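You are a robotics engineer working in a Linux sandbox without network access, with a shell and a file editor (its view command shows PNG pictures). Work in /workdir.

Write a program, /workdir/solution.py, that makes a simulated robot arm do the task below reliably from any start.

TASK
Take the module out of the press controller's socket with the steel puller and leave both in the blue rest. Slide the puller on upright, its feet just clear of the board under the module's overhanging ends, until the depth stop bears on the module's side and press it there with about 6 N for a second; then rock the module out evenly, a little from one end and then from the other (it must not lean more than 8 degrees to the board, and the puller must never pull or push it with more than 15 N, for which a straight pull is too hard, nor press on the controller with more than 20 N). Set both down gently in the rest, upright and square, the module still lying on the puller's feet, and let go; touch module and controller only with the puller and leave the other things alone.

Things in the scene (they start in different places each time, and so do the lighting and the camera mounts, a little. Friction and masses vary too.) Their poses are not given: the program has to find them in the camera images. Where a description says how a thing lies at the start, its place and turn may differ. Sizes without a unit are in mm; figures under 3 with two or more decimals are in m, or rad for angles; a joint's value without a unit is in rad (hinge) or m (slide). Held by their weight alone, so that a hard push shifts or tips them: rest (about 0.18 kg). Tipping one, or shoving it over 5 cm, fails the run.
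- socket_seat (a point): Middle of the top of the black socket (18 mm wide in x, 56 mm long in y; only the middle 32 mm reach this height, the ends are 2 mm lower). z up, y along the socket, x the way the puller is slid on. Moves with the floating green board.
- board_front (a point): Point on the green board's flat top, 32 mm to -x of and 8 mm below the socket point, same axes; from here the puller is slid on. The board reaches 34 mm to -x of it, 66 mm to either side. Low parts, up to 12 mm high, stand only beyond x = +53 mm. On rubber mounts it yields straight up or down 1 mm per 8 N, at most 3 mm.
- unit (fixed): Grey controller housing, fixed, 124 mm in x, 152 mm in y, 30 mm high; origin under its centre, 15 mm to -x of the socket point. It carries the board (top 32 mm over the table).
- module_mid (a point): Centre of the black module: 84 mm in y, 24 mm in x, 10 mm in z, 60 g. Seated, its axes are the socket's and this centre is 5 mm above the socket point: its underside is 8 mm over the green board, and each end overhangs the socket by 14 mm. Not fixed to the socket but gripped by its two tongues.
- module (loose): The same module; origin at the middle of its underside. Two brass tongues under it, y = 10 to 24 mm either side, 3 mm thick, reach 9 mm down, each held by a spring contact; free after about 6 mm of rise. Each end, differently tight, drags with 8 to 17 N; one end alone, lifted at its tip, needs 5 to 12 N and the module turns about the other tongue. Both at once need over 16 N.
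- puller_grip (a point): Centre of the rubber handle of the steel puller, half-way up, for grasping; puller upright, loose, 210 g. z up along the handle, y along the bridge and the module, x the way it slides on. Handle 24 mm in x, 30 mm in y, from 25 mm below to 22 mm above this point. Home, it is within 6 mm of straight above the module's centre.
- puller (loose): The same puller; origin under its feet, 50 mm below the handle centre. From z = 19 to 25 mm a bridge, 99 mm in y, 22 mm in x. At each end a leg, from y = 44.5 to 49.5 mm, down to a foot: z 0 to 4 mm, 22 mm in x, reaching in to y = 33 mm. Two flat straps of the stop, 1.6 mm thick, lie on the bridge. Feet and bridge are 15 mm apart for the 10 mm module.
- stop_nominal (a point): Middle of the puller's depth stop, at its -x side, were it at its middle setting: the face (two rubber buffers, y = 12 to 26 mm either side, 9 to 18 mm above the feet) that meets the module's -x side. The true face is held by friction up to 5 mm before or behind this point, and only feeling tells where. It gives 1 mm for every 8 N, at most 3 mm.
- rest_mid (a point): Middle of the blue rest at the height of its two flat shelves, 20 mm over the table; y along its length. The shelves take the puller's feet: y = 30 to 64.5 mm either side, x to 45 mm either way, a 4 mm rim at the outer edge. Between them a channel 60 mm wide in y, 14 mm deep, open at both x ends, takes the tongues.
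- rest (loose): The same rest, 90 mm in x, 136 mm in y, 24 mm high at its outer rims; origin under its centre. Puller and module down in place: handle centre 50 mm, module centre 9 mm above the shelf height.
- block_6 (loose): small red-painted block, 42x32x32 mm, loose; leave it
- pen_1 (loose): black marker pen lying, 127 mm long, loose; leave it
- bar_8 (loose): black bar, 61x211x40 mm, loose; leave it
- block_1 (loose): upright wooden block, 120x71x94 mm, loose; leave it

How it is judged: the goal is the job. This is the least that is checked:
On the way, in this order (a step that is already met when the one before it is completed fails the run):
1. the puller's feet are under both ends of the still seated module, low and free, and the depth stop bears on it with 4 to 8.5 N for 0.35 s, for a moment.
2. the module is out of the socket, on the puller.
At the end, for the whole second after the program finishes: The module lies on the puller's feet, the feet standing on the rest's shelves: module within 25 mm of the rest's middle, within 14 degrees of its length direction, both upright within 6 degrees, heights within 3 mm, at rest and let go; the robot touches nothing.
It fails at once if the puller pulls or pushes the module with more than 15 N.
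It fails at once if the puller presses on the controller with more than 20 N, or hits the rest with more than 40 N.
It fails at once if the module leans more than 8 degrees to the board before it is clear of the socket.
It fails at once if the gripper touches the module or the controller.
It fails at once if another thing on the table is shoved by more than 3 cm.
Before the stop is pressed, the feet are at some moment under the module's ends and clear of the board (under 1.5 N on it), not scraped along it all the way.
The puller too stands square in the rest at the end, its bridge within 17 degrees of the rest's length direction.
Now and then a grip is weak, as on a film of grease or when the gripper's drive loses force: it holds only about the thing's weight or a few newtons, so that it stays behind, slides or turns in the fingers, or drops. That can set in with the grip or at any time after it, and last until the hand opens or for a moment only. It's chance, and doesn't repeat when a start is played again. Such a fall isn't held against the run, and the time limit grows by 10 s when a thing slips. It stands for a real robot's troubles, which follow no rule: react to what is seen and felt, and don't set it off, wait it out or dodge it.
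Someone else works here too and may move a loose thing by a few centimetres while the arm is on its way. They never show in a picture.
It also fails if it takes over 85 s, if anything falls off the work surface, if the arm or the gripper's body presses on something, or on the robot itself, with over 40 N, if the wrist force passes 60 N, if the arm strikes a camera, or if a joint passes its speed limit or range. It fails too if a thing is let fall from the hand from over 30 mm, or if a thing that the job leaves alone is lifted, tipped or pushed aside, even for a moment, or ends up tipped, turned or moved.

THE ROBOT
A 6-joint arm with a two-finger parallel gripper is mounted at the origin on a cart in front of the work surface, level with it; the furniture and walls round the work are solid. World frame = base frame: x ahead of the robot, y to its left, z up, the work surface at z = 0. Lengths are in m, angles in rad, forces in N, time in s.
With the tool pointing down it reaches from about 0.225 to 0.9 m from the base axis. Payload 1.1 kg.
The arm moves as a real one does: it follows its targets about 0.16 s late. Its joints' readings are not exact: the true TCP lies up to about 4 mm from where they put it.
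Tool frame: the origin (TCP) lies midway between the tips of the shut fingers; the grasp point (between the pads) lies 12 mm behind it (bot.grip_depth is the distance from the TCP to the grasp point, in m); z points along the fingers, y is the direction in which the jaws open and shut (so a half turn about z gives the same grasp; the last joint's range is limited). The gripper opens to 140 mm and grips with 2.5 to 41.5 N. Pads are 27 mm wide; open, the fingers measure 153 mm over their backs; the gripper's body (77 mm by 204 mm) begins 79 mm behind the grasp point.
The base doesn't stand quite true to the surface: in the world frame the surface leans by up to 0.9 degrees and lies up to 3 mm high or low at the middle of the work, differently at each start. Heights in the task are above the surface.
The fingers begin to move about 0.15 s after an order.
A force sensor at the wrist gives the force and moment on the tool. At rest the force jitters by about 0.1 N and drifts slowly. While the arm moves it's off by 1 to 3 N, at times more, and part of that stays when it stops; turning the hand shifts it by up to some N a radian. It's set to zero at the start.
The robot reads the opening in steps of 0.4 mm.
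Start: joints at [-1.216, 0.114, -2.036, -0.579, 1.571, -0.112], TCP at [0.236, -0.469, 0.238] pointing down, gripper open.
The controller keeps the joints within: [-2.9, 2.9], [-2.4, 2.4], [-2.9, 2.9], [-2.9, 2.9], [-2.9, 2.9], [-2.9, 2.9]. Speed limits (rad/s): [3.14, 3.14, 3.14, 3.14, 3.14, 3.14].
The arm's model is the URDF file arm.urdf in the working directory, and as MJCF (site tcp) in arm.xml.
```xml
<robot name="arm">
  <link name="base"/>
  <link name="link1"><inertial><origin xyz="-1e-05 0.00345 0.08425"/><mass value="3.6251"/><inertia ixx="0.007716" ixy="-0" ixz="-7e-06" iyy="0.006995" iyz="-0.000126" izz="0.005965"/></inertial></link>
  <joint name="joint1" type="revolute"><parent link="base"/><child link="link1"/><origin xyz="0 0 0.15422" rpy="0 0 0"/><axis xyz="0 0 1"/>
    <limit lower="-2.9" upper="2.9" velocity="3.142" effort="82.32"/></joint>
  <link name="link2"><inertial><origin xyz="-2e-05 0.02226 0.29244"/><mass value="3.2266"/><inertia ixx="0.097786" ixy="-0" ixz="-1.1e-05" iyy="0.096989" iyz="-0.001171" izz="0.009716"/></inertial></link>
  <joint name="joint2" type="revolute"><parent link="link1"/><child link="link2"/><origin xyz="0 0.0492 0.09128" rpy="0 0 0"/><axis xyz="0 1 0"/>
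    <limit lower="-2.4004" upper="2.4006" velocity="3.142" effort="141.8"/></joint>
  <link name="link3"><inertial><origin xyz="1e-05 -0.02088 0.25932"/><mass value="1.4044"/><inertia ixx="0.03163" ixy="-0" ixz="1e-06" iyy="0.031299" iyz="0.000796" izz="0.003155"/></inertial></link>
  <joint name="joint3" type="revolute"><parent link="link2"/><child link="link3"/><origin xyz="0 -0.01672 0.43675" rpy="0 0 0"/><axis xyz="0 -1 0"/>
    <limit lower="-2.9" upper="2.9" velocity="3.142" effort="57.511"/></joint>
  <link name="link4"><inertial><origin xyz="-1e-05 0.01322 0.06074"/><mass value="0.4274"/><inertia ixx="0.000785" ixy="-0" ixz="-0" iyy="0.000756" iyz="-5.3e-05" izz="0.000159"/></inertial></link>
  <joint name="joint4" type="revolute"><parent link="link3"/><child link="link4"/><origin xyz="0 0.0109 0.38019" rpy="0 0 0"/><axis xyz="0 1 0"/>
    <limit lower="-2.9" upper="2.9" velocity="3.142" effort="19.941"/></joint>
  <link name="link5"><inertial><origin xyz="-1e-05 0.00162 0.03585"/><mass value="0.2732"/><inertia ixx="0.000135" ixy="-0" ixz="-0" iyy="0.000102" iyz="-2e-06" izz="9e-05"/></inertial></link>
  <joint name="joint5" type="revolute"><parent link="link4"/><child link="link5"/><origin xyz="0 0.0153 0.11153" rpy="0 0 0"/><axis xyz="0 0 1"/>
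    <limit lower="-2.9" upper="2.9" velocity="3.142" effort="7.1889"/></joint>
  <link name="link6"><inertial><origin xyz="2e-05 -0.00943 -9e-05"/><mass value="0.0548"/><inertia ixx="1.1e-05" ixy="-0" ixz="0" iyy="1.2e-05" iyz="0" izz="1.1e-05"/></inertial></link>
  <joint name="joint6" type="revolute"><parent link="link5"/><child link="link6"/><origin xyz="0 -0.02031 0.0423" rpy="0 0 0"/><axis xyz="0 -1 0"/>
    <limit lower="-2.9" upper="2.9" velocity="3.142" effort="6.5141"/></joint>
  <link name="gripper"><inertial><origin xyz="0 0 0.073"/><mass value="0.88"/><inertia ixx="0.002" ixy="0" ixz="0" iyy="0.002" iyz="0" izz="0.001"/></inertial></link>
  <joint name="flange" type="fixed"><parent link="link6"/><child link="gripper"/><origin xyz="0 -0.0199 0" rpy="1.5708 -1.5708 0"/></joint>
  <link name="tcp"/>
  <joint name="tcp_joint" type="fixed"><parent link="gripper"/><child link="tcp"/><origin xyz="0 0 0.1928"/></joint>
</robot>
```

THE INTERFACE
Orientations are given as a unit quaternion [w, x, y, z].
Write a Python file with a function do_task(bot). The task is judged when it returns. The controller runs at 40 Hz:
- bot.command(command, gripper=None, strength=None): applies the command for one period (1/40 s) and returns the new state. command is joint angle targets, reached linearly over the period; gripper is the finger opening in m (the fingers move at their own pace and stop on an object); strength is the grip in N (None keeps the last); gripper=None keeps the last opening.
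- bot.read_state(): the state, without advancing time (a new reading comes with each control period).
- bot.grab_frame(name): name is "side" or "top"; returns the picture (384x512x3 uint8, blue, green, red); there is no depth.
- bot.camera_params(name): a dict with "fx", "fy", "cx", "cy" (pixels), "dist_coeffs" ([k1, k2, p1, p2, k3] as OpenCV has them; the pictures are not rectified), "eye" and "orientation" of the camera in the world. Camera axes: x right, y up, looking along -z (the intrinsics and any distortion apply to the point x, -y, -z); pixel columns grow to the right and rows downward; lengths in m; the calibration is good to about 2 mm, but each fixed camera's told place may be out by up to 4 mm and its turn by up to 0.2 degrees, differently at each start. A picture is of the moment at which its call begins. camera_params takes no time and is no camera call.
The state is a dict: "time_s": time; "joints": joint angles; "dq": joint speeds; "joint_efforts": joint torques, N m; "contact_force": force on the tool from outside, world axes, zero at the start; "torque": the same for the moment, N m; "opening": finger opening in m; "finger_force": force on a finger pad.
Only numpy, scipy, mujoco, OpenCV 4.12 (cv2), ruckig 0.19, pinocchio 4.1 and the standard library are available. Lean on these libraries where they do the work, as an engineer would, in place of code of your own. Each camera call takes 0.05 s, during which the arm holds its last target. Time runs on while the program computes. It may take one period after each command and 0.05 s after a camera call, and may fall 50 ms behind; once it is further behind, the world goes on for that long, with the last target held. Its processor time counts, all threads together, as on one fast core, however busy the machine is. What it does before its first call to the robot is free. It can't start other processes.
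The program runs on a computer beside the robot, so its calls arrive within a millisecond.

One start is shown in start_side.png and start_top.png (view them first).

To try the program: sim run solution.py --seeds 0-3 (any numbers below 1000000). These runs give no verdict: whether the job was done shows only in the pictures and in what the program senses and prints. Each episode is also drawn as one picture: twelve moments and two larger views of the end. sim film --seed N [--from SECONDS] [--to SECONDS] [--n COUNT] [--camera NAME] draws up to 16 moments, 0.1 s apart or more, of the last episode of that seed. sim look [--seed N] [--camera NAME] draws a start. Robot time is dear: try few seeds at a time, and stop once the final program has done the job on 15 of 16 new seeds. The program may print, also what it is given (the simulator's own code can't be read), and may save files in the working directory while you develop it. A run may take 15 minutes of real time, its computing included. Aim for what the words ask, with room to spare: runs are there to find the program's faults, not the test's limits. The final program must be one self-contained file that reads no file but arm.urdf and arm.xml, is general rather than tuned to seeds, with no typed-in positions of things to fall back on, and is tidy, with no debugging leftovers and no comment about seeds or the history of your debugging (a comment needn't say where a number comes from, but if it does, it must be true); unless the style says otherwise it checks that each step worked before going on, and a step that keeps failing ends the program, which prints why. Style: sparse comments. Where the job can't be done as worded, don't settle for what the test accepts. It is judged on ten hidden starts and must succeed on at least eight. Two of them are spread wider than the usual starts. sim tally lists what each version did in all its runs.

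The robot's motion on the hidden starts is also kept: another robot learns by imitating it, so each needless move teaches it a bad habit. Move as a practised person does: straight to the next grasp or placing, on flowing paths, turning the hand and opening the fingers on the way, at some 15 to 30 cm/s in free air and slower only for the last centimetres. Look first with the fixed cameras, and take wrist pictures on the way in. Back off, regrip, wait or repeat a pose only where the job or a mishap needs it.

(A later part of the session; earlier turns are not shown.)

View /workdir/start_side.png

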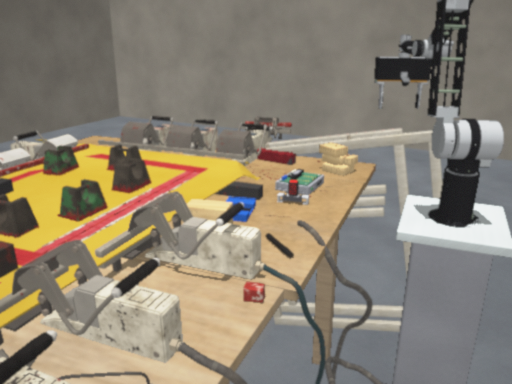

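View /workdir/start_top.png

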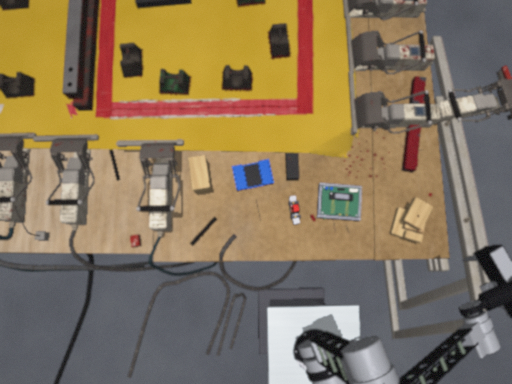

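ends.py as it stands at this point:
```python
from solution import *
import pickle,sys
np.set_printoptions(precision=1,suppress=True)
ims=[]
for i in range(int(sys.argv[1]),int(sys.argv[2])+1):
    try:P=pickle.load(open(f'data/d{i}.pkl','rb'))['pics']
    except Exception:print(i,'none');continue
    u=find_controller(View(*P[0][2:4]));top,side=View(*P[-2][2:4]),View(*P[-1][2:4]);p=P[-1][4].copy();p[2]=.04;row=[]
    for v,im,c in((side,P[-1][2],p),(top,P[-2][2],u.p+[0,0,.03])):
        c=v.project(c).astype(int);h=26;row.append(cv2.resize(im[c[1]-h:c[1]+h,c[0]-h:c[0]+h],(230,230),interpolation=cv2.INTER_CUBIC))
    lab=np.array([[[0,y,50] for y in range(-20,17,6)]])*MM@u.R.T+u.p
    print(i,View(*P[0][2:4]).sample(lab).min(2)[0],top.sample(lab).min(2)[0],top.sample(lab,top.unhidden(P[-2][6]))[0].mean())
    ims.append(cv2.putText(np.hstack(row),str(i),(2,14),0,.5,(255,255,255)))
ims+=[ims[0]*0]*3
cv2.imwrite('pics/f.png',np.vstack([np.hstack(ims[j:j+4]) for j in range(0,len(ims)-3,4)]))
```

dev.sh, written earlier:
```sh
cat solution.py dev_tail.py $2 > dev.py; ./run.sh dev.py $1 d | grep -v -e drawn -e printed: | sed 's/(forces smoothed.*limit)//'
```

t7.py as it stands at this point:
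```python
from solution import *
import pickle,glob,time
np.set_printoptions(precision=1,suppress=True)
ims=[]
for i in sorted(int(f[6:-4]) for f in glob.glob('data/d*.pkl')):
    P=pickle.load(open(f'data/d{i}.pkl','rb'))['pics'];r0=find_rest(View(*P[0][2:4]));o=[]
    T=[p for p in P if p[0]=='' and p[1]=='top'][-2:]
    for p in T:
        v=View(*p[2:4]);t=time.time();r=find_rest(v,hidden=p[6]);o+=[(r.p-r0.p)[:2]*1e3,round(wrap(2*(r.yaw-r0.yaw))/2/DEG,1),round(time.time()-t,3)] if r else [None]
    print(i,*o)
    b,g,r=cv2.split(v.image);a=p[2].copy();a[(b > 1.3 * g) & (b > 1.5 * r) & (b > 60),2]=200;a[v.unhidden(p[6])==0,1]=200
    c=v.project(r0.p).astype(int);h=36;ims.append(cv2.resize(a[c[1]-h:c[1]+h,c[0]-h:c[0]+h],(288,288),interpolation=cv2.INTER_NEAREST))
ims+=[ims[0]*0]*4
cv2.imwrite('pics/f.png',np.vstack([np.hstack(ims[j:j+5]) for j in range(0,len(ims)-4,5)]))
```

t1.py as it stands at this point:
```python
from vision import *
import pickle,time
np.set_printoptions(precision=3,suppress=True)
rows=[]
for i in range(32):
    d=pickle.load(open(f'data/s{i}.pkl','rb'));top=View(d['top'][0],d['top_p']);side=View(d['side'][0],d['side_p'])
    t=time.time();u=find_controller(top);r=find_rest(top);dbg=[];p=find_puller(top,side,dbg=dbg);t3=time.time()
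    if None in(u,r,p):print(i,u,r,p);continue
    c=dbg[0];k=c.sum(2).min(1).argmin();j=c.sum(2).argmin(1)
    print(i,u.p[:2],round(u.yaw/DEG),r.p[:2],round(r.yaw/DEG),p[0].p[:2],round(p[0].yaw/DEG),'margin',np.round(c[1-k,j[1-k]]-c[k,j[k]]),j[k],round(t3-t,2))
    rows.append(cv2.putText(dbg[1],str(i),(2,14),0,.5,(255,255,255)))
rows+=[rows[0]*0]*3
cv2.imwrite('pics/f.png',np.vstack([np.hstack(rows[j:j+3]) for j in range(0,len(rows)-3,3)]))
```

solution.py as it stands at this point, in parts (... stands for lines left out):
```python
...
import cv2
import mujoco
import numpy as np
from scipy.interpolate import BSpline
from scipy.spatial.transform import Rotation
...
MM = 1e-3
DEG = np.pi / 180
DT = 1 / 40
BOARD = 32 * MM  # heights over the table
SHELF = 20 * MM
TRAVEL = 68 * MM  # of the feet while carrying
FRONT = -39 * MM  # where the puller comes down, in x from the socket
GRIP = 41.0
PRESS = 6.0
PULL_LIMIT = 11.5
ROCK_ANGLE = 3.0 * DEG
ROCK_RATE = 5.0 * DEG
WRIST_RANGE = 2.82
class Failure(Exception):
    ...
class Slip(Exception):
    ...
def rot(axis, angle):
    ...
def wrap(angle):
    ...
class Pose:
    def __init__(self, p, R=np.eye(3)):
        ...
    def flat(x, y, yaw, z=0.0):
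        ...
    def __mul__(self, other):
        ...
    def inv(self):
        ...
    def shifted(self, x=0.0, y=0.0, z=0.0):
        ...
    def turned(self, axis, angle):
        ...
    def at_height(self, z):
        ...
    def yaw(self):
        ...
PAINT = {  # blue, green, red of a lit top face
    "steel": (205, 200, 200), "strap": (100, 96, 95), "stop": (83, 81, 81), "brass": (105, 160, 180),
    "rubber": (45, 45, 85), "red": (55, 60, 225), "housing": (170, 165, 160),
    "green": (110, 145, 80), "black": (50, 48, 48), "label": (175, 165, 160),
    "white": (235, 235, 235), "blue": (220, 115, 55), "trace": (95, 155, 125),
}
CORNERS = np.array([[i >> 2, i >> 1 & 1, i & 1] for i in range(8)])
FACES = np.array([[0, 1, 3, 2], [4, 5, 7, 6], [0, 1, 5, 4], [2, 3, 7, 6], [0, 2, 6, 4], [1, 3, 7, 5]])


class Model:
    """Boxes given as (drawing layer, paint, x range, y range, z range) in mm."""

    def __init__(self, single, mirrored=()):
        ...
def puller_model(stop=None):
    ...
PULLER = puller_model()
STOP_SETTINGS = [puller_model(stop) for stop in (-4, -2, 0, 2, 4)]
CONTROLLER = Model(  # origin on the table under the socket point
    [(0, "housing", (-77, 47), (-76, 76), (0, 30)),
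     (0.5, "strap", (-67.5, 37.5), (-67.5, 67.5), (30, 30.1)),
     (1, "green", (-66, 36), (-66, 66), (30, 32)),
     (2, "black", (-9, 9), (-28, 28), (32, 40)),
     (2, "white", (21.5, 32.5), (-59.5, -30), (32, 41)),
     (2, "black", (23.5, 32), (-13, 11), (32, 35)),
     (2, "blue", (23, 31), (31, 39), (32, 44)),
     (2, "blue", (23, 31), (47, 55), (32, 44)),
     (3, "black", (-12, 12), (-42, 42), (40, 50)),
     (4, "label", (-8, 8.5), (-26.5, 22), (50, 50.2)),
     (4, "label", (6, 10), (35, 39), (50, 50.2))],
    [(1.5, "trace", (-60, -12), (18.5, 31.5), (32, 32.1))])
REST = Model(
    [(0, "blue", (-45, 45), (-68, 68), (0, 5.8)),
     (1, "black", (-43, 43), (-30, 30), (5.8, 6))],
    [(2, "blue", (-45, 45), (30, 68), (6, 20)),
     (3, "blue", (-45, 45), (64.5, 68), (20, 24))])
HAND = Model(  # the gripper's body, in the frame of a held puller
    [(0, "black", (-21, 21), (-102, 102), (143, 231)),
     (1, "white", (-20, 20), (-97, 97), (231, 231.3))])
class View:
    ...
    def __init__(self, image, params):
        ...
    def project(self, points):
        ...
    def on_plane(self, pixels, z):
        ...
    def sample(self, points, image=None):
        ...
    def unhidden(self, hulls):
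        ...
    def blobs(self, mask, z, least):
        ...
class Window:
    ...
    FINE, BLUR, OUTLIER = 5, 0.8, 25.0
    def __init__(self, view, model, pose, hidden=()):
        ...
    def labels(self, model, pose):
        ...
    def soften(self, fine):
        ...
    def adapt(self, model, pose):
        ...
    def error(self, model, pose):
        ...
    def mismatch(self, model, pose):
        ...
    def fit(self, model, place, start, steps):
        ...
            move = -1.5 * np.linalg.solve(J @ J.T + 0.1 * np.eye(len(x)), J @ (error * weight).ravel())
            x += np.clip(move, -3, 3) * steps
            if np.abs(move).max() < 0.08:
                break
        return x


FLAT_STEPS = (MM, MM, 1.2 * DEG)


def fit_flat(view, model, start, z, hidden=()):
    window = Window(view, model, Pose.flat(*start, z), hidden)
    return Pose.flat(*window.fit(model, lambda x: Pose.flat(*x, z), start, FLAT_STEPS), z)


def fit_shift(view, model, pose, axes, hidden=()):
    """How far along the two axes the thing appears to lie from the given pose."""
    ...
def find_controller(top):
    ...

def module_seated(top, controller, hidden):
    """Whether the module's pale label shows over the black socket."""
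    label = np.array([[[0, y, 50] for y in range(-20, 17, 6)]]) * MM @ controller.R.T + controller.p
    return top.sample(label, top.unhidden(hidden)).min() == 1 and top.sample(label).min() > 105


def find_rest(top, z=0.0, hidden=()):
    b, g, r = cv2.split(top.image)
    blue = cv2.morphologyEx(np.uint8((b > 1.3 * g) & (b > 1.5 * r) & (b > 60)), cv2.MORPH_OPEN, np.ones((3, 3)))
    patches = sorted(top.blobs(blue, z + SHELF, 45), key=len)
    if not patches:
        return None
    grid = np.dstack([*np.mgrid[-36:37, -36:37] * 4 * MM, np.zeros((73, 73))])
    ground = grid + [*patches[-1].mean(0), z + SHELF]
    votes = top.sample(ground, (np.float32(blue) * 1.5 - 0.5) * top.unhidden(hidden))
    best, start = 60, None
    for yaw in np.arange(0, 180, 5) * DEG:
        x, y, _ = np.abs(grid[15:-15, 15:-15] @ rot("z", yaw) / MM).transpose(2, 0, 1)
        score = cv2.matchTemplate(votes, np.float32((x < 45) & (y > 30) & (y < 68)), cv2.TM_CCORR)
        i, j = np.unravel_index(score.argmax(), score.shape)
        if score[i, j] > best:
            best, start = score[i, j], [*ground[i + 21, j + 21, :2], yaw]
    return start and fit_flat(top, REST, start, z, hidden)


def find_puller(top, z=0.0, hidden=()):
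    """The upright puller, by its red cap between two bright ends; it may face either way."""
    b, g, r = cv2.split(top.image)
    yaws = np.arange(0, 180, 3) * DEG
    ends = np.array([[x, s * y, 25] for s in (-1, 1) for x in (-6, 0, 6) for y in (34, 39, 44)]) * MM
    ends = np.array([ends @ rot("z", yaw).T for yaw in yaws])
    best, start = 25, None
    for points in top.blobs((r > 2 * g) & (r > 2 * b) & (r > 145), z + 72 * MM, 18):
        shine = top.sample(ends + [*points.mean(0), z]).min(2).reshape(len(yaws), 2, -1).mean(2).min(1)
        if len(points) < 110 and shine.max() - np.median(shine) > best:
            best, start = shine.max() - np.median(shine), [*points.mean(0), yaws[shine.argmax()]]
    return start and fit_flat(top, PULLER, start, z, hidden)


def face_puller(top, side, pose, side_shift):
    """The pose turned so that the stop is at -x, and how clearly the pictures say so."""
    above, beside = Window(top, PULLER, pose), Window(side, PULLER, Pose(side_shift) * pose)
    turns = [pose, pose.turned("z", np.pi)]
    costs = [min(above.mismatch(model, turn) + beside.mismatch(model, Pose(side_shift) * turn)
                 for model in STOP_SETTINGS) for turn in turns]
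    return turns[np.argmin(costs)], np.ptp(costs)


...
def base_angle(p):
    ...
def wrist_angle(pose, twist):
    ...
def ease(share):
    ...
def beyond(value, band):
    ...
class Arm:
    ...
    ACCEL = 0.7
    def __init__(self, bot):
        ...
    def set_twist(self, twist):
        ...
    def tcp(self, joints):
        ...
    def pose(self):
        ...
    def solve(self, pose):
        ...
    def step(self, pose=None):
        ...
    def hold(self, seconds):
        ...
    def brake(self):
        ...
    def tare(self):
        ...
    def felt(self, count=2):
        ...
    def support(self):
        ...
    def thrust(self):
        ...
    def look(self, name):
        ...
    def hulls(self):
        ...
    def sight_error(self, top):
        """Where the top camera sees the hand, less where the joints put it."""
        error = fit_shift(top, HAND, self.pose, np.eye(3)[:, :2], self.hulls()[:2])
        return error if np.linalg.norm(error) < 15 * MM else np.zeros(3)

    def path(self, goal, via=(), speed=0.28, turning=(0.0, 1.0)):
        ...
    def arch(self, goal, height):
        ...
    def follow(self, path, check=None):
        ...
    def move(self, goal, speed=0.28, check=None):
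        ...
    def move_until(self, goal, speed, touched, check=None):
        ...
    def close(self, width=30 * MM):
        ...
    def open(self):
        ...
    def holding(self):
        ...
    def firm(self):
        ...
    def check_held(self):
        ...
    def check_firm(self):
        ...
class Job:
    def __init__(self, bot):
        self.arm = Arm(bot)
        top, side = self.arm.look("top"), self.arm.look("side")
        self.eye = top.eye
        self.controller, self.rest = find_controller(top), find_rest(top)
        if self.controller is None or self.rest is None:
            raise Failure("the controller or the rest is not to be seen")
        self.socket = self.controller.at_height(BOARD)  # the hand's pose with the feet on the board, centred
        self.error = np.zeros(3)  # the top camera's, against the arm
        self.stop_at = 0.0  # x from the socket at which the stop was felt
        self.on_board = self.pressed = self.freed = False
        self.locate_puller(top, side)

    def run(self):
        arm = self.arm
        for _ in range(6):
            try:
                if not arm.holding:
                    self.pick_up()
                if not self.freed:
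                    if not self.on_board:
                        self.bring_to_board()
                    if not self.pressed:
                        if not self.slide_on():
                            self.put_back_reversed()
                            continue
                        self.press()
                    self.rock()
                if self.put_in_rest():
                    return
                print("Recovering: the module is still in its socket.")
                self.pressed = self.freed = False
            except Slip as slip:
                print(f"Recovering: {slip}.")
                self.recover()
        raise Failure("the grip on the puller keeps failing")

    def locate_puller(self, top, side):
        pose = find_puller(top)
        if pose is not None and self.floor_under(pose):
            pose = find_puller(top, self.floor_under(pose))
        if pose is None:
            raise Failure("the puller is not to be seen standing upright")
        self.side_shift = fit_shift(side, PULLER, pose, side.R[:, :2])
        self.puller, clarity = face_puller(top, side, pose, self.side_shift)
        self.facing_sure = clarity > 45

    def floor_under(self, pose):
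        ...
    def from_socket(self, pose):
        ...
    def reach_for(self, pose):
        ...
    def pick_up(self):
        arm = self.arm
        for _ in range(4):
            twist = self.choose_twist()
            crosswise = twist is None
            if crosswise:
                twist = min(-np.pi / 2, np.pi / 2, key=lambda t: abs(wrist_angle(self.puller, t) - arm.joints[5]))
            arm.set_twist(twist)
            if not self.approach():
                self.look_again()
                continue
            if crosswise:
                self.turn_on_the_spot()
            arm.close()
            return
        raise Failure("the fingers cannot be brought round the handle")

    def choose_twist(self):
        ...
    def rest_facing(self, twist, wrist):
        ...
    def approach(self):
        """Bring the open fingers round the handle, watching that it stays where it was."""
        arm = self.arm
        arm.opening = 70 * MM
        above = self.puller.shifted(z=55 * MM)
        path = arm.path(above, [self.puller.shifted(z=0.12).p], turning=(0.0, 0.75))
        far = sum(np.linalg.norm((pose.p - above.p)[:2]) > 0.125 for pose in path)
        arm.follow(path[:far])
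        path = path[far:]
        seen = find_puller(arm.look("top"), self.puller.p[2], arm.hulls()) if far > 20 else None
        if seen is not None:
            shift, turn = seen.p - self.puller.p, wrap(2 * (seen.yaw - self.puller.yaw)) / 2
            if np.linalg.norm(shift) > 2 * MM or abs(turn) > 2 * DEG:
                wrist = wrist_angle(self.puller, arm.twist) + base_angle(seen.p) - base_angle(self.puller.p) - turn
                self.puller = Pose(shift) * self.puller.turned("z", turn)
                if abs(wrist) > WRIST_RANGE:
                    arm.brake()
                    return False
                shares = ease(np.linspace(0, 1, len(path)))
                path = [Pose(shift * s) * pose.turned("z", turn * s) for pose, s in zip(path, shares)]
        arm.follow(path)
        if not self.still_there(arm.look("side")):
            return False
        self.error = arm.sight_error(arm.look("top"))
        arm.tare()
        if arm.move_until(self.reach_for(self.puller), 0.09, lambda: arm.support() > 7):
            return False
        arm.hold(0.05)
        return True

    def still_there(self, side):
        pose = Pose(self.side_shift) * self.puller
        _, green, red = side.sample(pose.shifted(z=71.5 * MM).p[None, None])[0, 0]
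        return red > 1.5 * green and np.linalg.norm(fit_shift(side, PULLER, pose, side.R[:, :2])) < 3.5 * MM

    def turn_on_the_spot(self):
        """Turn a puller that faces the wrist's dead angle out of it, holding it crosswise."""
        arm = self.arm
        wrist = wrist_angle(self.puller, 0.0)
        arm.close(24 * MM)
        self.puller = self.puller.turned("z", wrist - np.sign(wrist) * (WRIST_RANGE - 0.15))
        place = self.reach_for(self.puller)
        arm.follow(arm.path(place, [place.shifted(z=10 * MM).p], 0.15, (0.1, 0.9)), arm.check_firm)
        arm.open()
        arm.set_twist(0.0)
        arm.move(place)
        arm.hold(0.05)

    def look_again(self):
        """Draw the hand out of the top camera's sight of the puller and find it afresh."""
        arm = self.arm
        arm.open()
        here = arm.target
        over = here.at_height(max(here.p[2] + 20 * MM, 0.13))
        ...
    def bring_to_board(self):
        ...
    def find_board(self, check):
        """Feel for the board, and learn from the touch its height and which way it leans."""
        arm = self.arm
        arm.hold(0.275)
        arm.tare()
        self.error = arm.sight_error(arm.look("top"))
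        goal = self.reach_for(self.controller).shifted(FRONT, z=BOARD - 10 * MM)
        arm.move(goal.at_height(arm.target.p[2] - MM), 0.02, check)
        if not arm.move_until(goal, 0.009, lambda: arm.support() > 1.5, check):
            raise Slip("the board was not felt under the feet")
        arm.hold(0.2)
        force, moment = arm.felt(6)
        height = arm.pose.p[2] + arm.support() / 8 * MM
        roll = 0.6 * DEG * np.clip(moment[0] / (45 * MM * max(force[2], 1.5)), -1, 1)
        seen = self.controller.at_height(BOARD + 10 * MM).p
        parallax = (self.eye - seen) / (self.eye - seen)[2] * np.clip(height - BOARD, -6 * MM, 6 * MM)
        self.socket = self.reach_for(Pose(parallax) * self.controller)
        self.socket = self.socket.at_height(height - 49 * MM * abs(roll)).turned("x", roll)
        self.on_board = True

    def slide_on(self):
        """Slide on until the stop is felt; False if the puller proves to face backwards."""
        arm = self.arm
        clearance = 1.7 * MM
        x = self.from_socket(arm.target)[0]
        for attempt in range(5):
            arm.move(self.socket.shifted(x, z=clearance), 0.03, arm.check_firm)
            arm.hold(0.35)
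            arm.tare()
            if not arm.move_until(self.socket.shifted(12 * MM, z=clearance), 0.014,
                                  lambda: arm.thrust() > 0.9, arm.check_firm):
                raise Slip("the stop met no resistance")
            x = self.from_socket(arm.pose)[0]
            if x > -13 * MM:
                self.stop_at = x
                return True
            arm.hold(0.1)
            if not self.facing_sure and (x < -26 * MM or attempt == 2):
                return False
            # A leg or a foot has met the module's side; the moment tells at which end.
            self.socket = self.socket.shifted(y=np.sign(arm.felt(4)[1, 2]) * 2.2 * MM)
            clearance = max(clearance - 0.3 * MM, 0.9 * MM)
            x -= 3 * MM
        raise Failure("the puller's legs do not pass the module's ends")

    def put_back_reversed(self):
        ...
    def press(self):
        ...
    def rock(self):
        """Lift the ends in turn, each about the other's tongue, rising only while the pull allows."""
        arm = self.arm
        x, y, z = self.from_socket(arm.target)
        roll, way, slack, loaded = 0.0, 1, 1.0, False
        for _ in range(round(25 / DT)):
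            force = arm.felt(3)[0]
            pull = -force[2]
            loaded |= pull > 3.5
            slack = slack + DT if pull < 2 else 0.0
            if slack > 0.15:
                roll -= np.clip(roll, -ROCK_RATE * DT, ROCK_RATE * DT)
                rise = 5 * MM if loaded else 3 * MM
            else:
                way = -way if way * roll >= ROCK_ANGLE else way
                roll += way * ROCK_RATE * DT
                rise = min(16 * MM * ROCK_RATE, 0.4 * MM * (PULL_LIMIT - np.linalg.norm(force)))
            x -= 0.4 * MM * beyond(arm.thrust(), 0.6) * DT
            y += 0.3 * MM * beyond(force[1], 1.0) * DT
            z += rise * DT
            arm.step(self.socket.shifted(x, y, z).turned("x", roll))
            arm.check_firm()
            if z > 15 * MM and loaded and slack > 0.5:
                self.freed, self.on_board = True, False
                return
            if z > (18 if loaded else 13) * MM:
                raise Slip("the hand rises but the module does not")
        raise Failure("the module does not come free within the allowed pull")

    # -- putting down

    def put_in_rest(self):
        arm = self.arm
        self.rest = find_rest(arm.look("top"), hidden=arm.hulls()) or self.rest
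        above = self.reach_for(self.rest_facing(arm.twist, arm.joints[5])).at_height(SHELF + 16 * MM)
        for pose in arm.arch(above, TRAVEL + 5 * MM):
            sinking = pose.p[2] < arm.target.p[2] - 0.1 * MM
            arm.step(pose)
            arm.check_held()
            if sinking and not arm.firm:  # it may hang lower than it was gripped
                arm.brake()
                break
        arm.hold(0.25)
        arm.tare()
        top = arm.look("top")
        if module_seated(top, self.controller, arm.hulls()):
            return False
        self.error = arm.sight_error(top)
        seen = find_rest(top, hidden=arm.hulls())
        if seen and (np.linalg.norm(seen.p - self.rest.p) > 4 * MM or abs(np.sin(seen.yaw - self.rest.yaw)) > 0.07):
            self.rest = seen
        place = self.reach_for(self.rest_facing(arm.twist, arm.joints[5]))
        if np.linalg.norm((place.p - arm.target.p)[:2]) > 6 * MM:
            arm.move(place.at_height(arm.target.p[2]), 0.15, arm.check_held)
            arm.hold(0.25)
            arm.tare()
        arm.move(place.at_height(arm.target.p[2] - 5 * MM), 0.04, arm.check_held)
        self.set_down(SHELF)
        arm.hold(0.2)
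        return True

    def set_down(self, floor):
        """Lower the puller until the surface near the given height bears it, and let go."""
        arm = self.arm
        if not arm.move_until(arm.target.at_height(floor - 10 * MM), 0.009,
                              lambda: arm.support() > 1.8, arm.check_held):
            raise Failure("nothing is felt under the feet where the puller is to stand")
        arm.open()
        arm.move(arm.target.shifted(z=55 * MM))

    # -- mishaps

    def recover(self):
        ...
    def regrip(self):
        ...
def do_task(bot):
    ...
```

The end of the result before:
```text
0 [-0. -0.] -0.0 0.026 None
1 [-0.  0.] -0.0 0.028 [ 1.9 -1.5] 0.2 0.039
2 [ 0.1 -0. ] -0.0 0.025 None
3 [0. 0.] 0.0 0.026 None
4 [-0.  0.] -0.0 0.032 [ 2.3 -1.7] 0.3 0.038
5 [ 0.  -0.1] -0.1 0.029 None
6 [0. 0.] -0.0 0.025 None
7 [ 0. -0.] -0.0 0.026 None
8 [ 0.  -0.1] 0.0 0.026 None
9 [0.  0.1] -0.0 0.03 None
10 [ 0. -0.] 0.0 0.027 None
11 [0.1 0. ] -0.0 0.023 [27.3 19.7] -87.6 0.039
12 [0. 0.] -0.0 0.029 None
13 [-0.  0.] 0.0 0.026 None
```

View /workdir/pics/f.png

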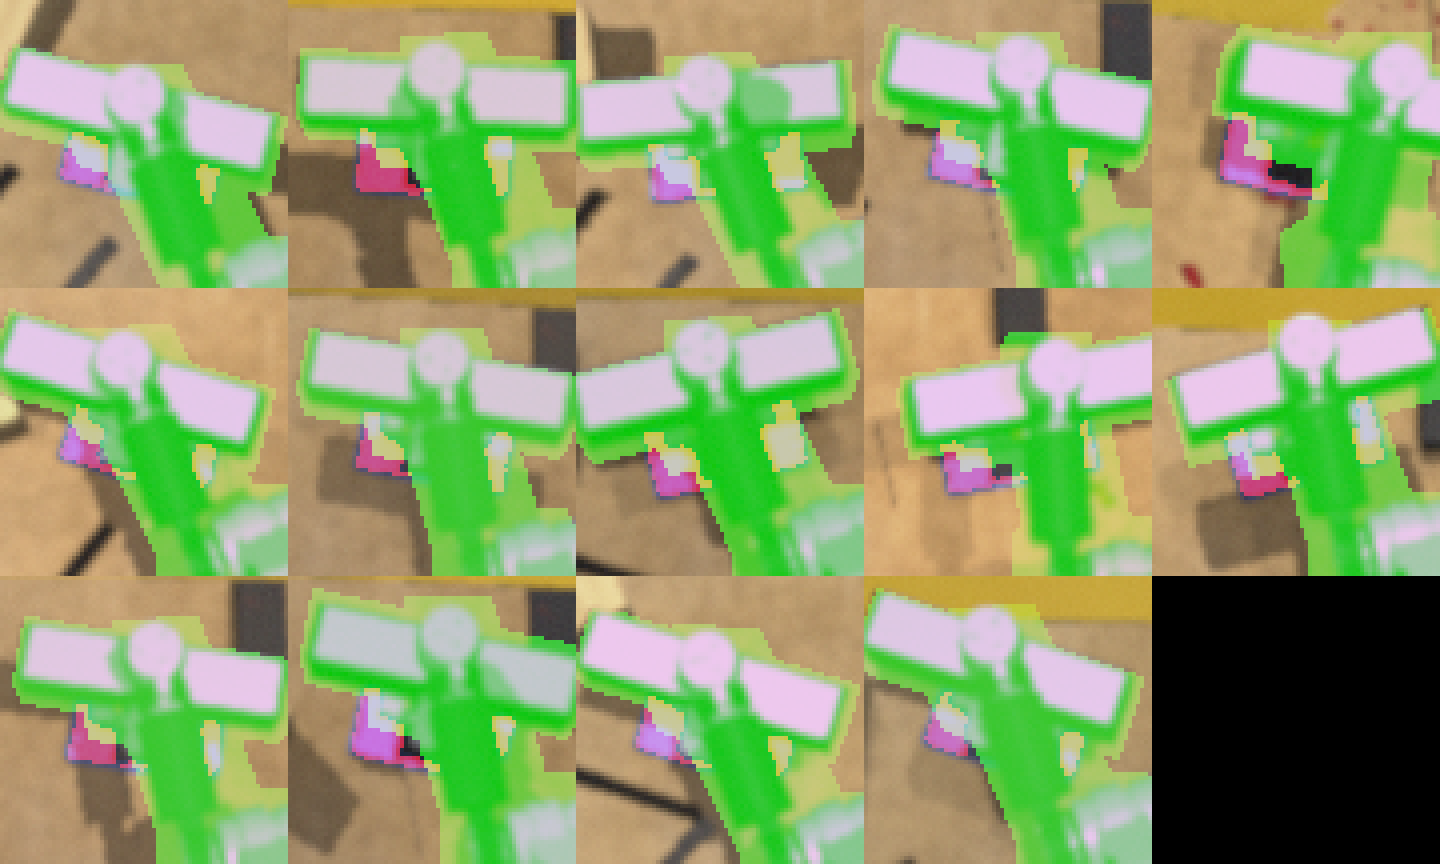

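```bash
cd /workdir; cat > rep.py <<'E'
s=open('solution.py').read()
def rep(a,b):
    global s
    assert s.count(a)==1,a
    s=s.replace(a,b);open('solution.py','w').write(s)
def between(a,b,new):
    i=s.index(a);rep(s[i:s.index(b,i)],new)
E
python3 - <<'E'
from rep import *
between('def find_rest(','    if not patches','''def blue_mask(view):
    b, g, r = cv2.split(view.image)
    return np.uint8((b > 1.3 * g) & (b > 1.5 * r) & (b > 50))


def rest_moved(before, now, rest, hidden):
    """Whether blue has come or gone round the rest, most of which may be under the hand."""
    was, blue, kernel = blue_mask(before), blue_mask(now), np.ones((3, 3))
    come = cv2.morphologyEx(blue & (1 - cv2.dilate(was, kernel)), cv2.MORPH_OPEN, np.ones((2, 2)))
    gone = (cv2.erode(was, kernel) & (1 - blue)) * now.unhidden(hidden)
    near = 1 - now.unhidden([(2 * CORNERS - 1) * [0.085, 0.105, 0.02] @ rest.R.T + rest.p])
    return ((come + gone) * near).sum() > 12


def find_rest(top, hidden=()):
    blue = cv2.morphologyEx(blue_mask(top), cv2.MORPH_OPEN, np.ones((3, 3)))
    patches = sorted(top.blobs(blue, SHELF, 80), key=len)
''')
rep("[*patches[-1].mean(0), z + SHELF]","[*patches[-1].mean(0), SHELF]")
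rep("best, start = 60, None","best, start = 250, None  # more votes than one shelf alone can give")
rep("fit_flat(top, REST, start, z, hidden)","fit_flat(top, REST, start, 0.0, hidden)")
rep('''    for points in top.blobs((r > 2 * g) & (r > 2 * b) & (r > 145), z + 72 * MM, 18):
''','''    red = r * ((r > 1.9 * g) & (r > 1.9 * b))
    for points in [cap for level in (175, 145, 115) for cap in top.blobs(red > level, z + 72 * MM, 18)]:
''')
between('def face_puller','    turns = [','''def track_puller(side, pose, side_shift):
    """The puller's pose near a known one, from the side camera alone; None if it is not clearly there."""
    def place(x):
        return Pose(side_shift) * Pose.flat(*x, pose.p[2])

    b, g, r = cv2.split(side.image)
    redness = (r - g) / (r + g + 40)
    caps = np.dstack([*np.mgrid[-25:26, -25:26] * 2 * MM, np.full((51, 51), 71.5 * MM)]) + pose.p + side_shift
    def under(across, down, image):
        return side.sample(caps + side.R[:, 0] * across * MM - [0, 0, down * MM], image)

    # A red cap on a dark stem, whose surroundings are less red.
    score = 2 * under(0, 0, redness) - np.minimum(under(0, -12, redness), under(0, 14, redness))
    score -= np.mean([under(across, down, g) for across in (-7, 7) for down in (14, 26, 38)], 0) / 120
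    start = [*(caps.reshape(-1, 3)[score.argmax()] - side_shift)[:2], pose.yaw]
    x = Window(side, PULLER, place(start)).fit(PULLER, lambda x: place([*x, pose.yaw]), start[:2], (2 * MM, 2 * MM))
    return Pose.flat(*x, pose.yaw, pose.p[2]), score.max(), start


def face_puller(top, side, pose, side_shift, hidden):
    """The pose turned so that the stop is at -x, and how clearly the pictures say so."""
    above, beside = Window(top, PULLER, pose), Window(side, PULLER, Pose(side_shift) * pose, hidden)
''')
E
cat > t8.py <<'E'
from solution import *
import pickle,glob,time
np.set_printoptions(precision=1,suppress=True)
for i in sorted(int(f[6:-4]) for f in glob.glob('data/d*.pkl')):
    P=pickle.load(open(f'data/d{i}.pkl','rb'))['pics'];top,side=View(*P[0][2:4]),View(*P[1][2:4])
    p=find_puller(top);sh=fit_shift(side,PULLER,p,side.R[:,:2])
    A=[q for q in P if q[0]=='approach'];mid=find_puller(View(*A[0][2:4]),0,A[0][6]);L=[q for q in P if q[0]=='look_again']
    tr=find_puller(View(*L[0][2:4])) if L else mid or p
    S=[q for q in A if q[1]=='side'][0]
    t=time.time();q,sc,st=track_puller(View(*S[2:4]),p,sh);t=time.time()-t
    T=[q for q in P if q[0]=='' and q[1]=='top'][-2:]
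    print(i,mid is not None,'moved',(tr.p-p.p)[:2]*1e3,'coarse',(st[:2]-tr.p[:2])*1e3,'err',(q.p-tr.p)[:2]*1e3,round(sc,2),round(t,3),rest_moved(View(*T[0][2:4]),View(*T[1][2:4]),find_rest(top),T[1][6]))
for i in range(32):
    d=pickle.load(open(f'data/s{i}.pkl','rb'));top=View(d['top'][0],d['top_p']);side=View(d['side'][0],d['side_p'])
    u=find_controller(top);r=find_rest(top);p=find_puller(top)
    hid=[m.corners[k]@t.R.T+t.p for m,t in((CONTROLLER,u),(REST,r)) if np.linalg.norm(t.p-side.eye)<np.linalg.norm(p.p-side.eye) for k in range(len(m.corners))]
    sh=fit_shift(side,PULLER,p,side.R[:,:2],hid);p,c=face_puller(top,side,p,sh,hid);print((i,round(u.yaw/DEG),round(r.yaw/DEG),round(p.yaw/DEG),round(c)),end=' ')
E
python3 t8.py
```

```text
0 True moved [0. 0.] coarse [-2.  2.] err [ 0.7 -0.6] 0.82 0.019 False
1 True moved [ 0. -0.] coarse [-2. 10.] err [-0.1 -0.7] 0.46 0.025 False
2 True moved [17.3 -9. ] coarse [-3.3  7. ] err [-0.5 -1.6] 0.53 0.025 False
3 True moved [-12.4  21.5] coarse [-5.6  4.5] err [-3.  -1.9] 0.38 0.019 False
4 True moved [0. 0.] coarse [-4.  8.] err [ 1.8 -2.3] 0.02 0.026 False
5 True moved [ 0.1 -0.4] coarse [-8.1  6.4] err [-0.4 -0.6] 0.76 0.024 False
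6 True moved [0.  0.1] coarse [-0.   3.9] err [ 1.2 -3.2] 0.42 0.023 False
7 True moved [-0.  0.] coarse [-2.  4.] err [-0.4  1.5] -0.02 0.016 False
8 True moved [ 9.  13.1] coarse [-1.   4.9] err [ 0.3 -2. ] 0.36 0.014 False
9 True moved [-18.8 -10.8] coarse [0.8 0.8] err [ 1.6 -2.6] 0.3 0.014 False
10 False moved [0. 0.] coarse [-4.  2.] err [-1.   2.3] 0.23 0.014 False
11 True moved [-0.1  0.1] coarse [2.1 5.9] err [ 0.5 -0.4] 0.39 0.024 False
12 True moved [-0.  0.] coarse [-4.  4.] err [ 0.5 -0.7] 0.67 0.022 False
13 True moved [-17.2 -26.8] coarse [-4.8  2.8] err [-1.5 -0.4] 0.79 0.022 False
(0, -19, 166, 133, 271) (1, 18, 176, 99, 240) (2, 14, 4, 159, 96) (3, 3, 166, 51, 56) (4, -17, 167, 83, 222) (5, -9, 162, -77, 78) (6, 16, 171, -73, 85) (7, -11, 13, -115, 69) (8, -5, 9, 163, 93) (9, 11, 17, 37, 79) (10, 4, 170, -180, 70) (11, 16, 168, 114, 222) (12, -13, 164, -140, 69) (13, -10, 160, -135, 82) (14, 20, 168, -157, 89) (15, -18, 174, 165, 95) (16, 12, 16, -28, 102) (17, -10, 171, 65, 136) (18, -17, 3, -87, 96) (19, -18, 2, 1, 26) (20, 1, 20, -125, 76) (21, 1, 167, -164, 82) (22, 6, 13, 54, 106) (23, -16, 169, 43, 147) (24, 0, 163, 68, 144) (25, 11, 2, -11, 71) (26, 9, 167, -175, 166) (27, 8, 4, -91, 17) (28, -18, 18, -57, 65) (29, -9, 176, 26, 54) (30, 4, 164, -19, 87) (31, -1, 167, -40, 63)
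```

```bash
cd /workdir; python3 - <<'E'
from rep import *
between('def track_puller','def face_puller','''def track_puller(side, pose, side_shift, hidden):
    """How far the puller has shifted from the pose, by the side camera alone; None if it is not found."""
    def beside_cap(image, across, down):
        return side.sample(caps + (side.R[:, 0] * across - [0, 0, down]) * MM, image)

    _, g, r = cv2.split(side.image)
    redness = (r - g) / (r + g + 40)
    pose = Pose(side_shift) * pose
    cap = pose.shifted(z=71.5 * MM).p
    caps = cap + np.dstack([*np.mgrid[-25:26, -25:26] * 2 * MM, np.zeros((51, 51))])
    # A cap redder than its surroundings, on a dark stem.
    score = 2 * beside_cap(redness, 0, 0) - np.minimum(beside_cap(redness, 0, -12), beside_cap(redness, 0, 14))
    score -= np.mean([beside_cap(g, across, down) for across in (-7, 7) for down in (14, 26, 38)], 0) / 120
    shift = caps.reshape(-1, 3)[score.argmax()] - cap
    shift += fit_shift(side, PULLER, Pose(shift) * pose, LEVEL, hidden)
    _, green, red = side.sample((cap + shift)[None, None])[0, 0]
    return shift if red > 1.5 * green else None


''')
rep("FLAT_STEPS = (MM, MM, 1.2 * DEG)\n\n\n","")
rep("start, FLAT_STEPS)","start, (MM, MM, 1.2 * DEG))")
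rep("FACES = np","LEVEL = np.eye(3)[:, :2]\nFACES = np")
rep("self.pose, np.eye(3)[:, :2], self","self.pose, LEVEL, self")
rep('''        self.side_shift = fit_shift(side, PULLER, pose, side.R[:, :2])
        self.puller, clarity = face_puller(top, side, pose, self.side_shift)
''','''        self.in_front = [box @ thing.R.T + thing.p
                         for model, thing in ((CONTROLLER, self.controller), (REST, self.rest))
                         if np.linalg.norm(thing.p - side.eye) < np.linalg.norm(pose.p - side.eye) - 0.06
                         for box in model.corners]
        self.side_shift = fit_shift(side, PULLER, pose, side.R[:, :2], self.in_front)
        self.puller, clarity = face_puller(top, side, pose, self.side_shift, self.in_front)
''')
between('        if not self.still_there','        if arm.move_until(self.reach_for(self.puller)','''        self.error = arm.sight_error(arm.look("top"))
        shift = track_puller(arm.look("side"), self.puller, self.side_shift, self.in_front)
        if shift is None:
            return False
        if np.linalg.norm(shift) > 7 * MM:
            self.puller = Pose(shift) * self.puller
            if abs(wrist_angle(self.puller, arm.twist)) > WRIST_RANGE:
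                return False
            arm.move(self.reach_for(self.puller).shifted(z=45 * MM))
        arm.tare()
''')
between('    def still_there','    def turn_on_the_spot','')
rep("self.socket.shifted(12 * MM, z","self.socket.shifted(13 * MM, z")
rep("x > -13 * MM","x > -15 * MM")
rep("if not self.facing_sure and (x < -26 * MM or attempt == 2):","if x < -30 * MM or (not self.facing_sure and (x < -26 * MM or attempt == 2)):")
rep("self.on_board = self.pressed = self.freed = False","self.on_board = self.pressed = self.pulled = self.freed = False")
rep("roll, way, slack, loaded = 0.0, 1, 1.0, False","roll, way, slack = 0.0, 1, 1.0")
rep("loaded |= pull > 3.5","self.pulled |= pull > 3.5")
rep("rise = 5 * MM if loaded else 3 * MM","rise = 4 * MM")
rep("and loaded and","and self.pulled and")
rep("18 if loaded","18 if self.pulled")
rep("                self.pressed = self.freed = False","                self.pressed = self.pulled = self.freed = False")
between('    def put_in_rest','    def set_down','''    def put_in_rest(self):
        """Carry both to the rest and leave them there; False if the module has not come along."""
        arm = self.arm
        for _ in range(3):
            top = arm.look("top")
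            rest = find_rest(top, arm.hulls())
            if rest is not None:
                self.rest, self.rest_view = rest, top
            rest = self.rest_facing(arm.twist, arm.joints[5])
            self.carry(self.reach_for(rest).at_height(SHELF + 16 * MM))
            arm.tare()
            top = arm.look("top")
            if module_seated(top, self.controller, arm.hulls()):
                return False
            if not rest_moved(self.rest_view, top, rest, arm.hulls()):
                self.error = arm.sight_error(top)
                arm.move(self.reach_for(rest).at_height(arm.target.p[2] - 6 * MM), 0.04, arm.check_held)
                self.set_down(SHELF)
                return True
            print("Recovering: the rest has been moved.")
            swing = np.sign(self.controller.p[1] - rest.p[1]) * 0.24 / np.hypot(*rest.p[:2])
            self.carry((Pose.flat(0, 0, swing) * arm.target).at_height(TRAVEL))
        raise Failure("the rest is not where it was seen")

    def carry(self, goal):
        arm = self.arm
        for pose in arm.arch(goal, TRAVEL + 5 * MM):
            sinking = pose.p[2] < min(arm.target.p[2], TRAVEL - 10 * MM) - 0.1 * MM
            arm.step(pose)
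            arm.check_held()
            if sinking and not arm.firm:  # it may hang lower than it was gripped
                arm.brake()
                break
        arm.hold(0.25)

''')
rep("        arm.move(arm.target.shifted(z=55 * MM))\n","        arm.move(arm.target.shifted(z=55 * MM))\n        arm.hold(0.2)\n")
rep("        self.eye = top.eye\n","        self.eye, self.rest_view = top.eye, top\n")
E
cat > inj.py <<'E'

MODE={0.32022:'weakrock',0.34089:'flip',0.30253:'stay',0.29924:'bump+rest',0.33719:'droprock'}
_do2=do_task
def do_task(bot):
    global face_puller,rest_moved
    m=MODE[round(bot.camera_params('top')['eye'][0],5)];print('MODE',m);S=dict(n=0,st=0)
    class B:
        def __getattr__(s,k):return getattr(bot,k)
        def command(s,q,g,f):
            if TAG[0]=='rock':S['n']+=1
            if S['st']==0 and((m=='weakrock' and S['n']==110) or (m=='droprock' and S['n']==150) or (m=='stay' and g==0)):S['st']=1
            if S['st']==1:
                if g:S['st']=2
                elif m=='droprock':g=.036
                else:f=2.5 if m=='stay' else 4
            return bot.command(q,g,f)
    if m=='flip':
        fp=face_puller
        face_puller=lambda *a:(fp(*a)[0].turned('z',np.pi),10)
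    if m=='bump+rest':
        fb=Job.find_board
        def f2(self,c):fb(self,c);self.socket=self.socket.shifted(y=.005)
        Job.find_board=f2
        rm=rest_moved;k=[True]
        rest_moved=lambda *a:k.pop() if k else rm(*a)
    _do2(B())
E
./dev.sh 0-4 inj.py; python3 ends.py 0 4 >/dev/null
```

View /workdir/pics/f.png

```text
seed 0: ran (30.34 s, 0.14 s of it while the program computed)
  peaks : {'wrist_N': 9.82, 'joint_speed': 0.7}
    MODE weakrock
    0.1 locate_puller  Fz 0.0..0.0 Fx 0.0 [450.5  19.7   0. ] 133 sure True tw 0.0 err [0. 0. 0.]
    4.0 approach True Fz -1.4..1.2 Fx -4.1 [450.5  19.7   0. ] 133 sure True tw 0.0 err [4.7 0.3 0. ]
    8.3 find_board  Fz -3.2..4.4 Fx -3.1 z 31.4 roll 0.41 err [ 4.3 -0.2  0. ]
    11.8 slide_on True Fz -0.7..4.4 Fx -2.0 [1.4 0.  1.3]
    14.4 press  Fz -0.5..1.3 Fx -5.5 [1.8 0.  1.4]
    17.2 rock EXC Fz -6.7..0.0 Fx -3.8 first [1.3 0.  3.5] last [0.8 0.9 6.6] peak 6.8
    Recovering: the grip has gone weak.
    18.8 regrip  Fz -5.8..3.8 Fx -1.8 [ 0.6 -0.2  0.1]
    24.3 rock  Fz -7.8..2.5 Fx -2.4 first [-0.1 -0.1  5.4] last [ 0.9  0.8 10.3] peak 8.0
    28.9 set_down  Fz -0.5..4.8 Fx -0.8 z 76.7 err [4.7 1.7 0. ]
seed 1: ran (38.63 s, 0.2 s of it while the program computed)
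  peaks : {'wrist_N': 11.19, 'joint_speed': 0.71}
    MODE flip
    0.1 locate_puller  Fz 0.0..0.0 Fx 0.0 [477.6 -65.6   0. ] -81 sure False tw 0.0 err [0. 0. 0.]
    3.5 approach True Fz -1.8..1.6 Fx -1.5 [477.6 -65.6   0. ] -81 sure False tw 0.0 err [-0.5  4.3  0. ]
    7.6 find_board  Fz -3.2..4.0 Fx -0.8 z 31.2 roll 0.60 err [-0.8  4.5  0. ]
    9.1 slide_on False Fz -0.4..4.0 Fx -3.4 [-29.3   0.    1. ]
    Recovering: the puller faces backwards.
    12.6 set_down  Fz -0.3..10.3 Fx -0.7 z 55.7 err [-0.8  4.5  0. ]
    14.3 approach True Fz -0.2..3.5 Fx -0.7 [477.6 -65.6   0. ] -105 sure True tw 3.1 err [-0.3  4.6  0. ]
    19.2 find_board  Fz -2.5..4.0 Fx -3.0 z 31.5 roll 0.60 err [-0.8  4.4  0. ]
    22.6 slide_on True Fz -0.6..4.0 Fx -1.7 [-2.6  0.   1.5]
    25.1 press  Fz 0.0..2.4 Fx -5.3 [-1.9  0.1  1.4]
    31.8 rock  Fz -9.3..2.1 Fx -4.5 first [-2.6  0.5  2.5] last [-3.1  0.6 10. ] peak 9.4
    37.2 set_down  Fz -0.4..5.3 Fx -0.3 z 73.5 err [-0.7  5.4  0. ]
seed 2: ran (28.35 s, 0.15 s of it while the program computed)
  peaks : {'wrist_N': 11.01, 'joint_speed': 0.69}; upsets: ['puller was moved 19 mm at 2.2 s']
    MODE stay
    0.1 locate_puller  Fz 0.0..0.0 Fx 0.0 [483.3   2.4   0. ] 159 sure True tw 0.0 err [0. 0. 0.]
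    3.9 approach True Fz -1.6..1.5 Fx -1.3 [499.5  -5.9   0. ] 159 sure True tw 3.1 err [5.1 0.4 0. ]
    Recovering: the grip has gone weak.
    5.2 regrip  Fz -1.1..0.3 Fx -0.3 [-47.1 164.4 -31.9]
    9.1 find_board  Fz -3.0..4.1 Fx -1.7 z 30.9 roll 0.60 err [ 5.7 -0.2  0. ]
    12.6 slide_on True Fz -0.3..4.1 Fx -2.1 [-0.  -0.   1.5]
    15.2 press  Fz 0.0..1.7 Fx -5.6 [0.5 0.  1.4]
    21.8 rock  Fz -9.1..0.2 Fx -4.9 first [-0.4  0.7  3.3] last [-1.   0.3 10.3] peak 9.4
    26.9 set_down  Fz -0.6..6.6 Fx -0.4 z 76.3 err [5.  2.5 0. ]
seed 3: ran (29.48 s, 0.18 s of it while the program computed)
  peaks : {'wrist_N': 11.75, 'joint_speed': 0.55}; upsets: ['puller was moved 25 mm at 1.4 s']
    MODE bump+rest
    0.1 locate_puller  Fz 0.0..0.0 Fx 0.0 [445.8 -70.1   0. ] 51 sure True tw 0.0 err [0. 0. 0.]
    3.4 approach True Fz -1.9..1.2 Fx -1.7 [433.4 -48.6   0. ] 51 sure True tw 0.0 err [ 3.2 -2.9  0. ]
    6.8 find_board  Fz -3.2..4.5 Fx -1.0 z 33.9 roll 0.22 err [ 2.9 -3.4  0. ]
    11.3 slide_on True Fz -0.5..4.4 Fx -2.7 [-1.8 -0.   1.2]
    13.9 press  Fz 0.0..2.4 Fx -5.4 [-1.3  0.   1.1]
    20.3 rock  Fz -9.9..0.9 Fx -4.1 first [-2.6  0.1  4.6] last [-2.4 -0.9 10.8] peak 10.2
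    Recovering: the rest has been moved.
    28.0 set_down  Fz -1.0..5.6 Fx -1.0 z 77.0 err [ 2.1 -1.9  0. ]
seed 4: ran (42.84 s, 0.29 s of it while the program computed)
  peaks : {'wrist_N': 9.96, 'joint_speed': 0.57}
    MODE droprock
    0.1 locate_puller  Fz 0.0..0.0 Fx 0.0 [447.5 -32.8   0. ] 83 sure True tw 0.0 err [0. 0. 0.]
    3.7 approach True Fz -2.2..1.8 Fx -0.9 [447.5 -32.8   0. ] 83 sure True tw 0.0 err [-3.1  1.2  0. ]
    Recovering: the grip has gone weak.
    5.7 regrip  Fz -0.8..3.1 Fx -0.8 [ -81.4 -239.4  -31.9]
    9.7 find_board  Fz -2.0..4.6 Fx -1.1 z 30.4 roll -0.60 err [-2.7  1.8  0. ]
    10.2 slide_on EXC Fz 0.0..4.8 Fx -0.8 [-39.6  -0.8   0.8]
    Recovering: the grip has gone weak.
    11.2 regrip  Fz -0.1..1.9 Fx -0.4 [-38.7   0.2   0.2]
    14.4 slide_on True Fz -0.6..1.9 Fx -1.3 [-2.8  0.   1.5]
    17.0 press  Fz 0.0..1.4 Fx -5.7 [-2.2 -0.   1.2]
    20.9 rock EXC Fz -7.6..1.0 Fx -5.0 first [-3.1 -0.4  4.5] last [-3.5 -0.2  9.4] peak 7.8
    Recovering: the grip has gone weak.
    22.9 locate_puller  Fz 0.0..0.0 Fx 0.0 [596.2 171.8  32. ] -17 sure True tw 0.0 err [-2.7  1.8  0. ]
    22.9 look_again  Fz 0.0..3.9 Fx -1.1 
    25.1 approach True Fz -0.7..3.2 Fx -0.8 [596.2 171.8  32. ] -17 sure True tw 0.0 err [-2.5  1.4  0. ]
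    35.7 rock EXC Fz -9.3..0.8 Fx -1.3 first [-2.   0.   5.9] last [-2.2  0.2 17.7] peak 9.4
    Recovering: the hand rises but the module does not.
    39.2 regrip EXC Fz -2.8..4.7 Fx -1.3 [-2.9 -0.4 -0.1]
    41.3 locate_puller EXC Fz 0.0..0.0 Fx 0.0 [596.2 171.8  32. ] -17 sure True tw 0.0 err [-2.5  1.4  0. ]
    41.3 look_again EXC Fz -0.9..1.6 Fx -1.4 
    Stopped: the puller is not to be seen standing upright.
5 run
```

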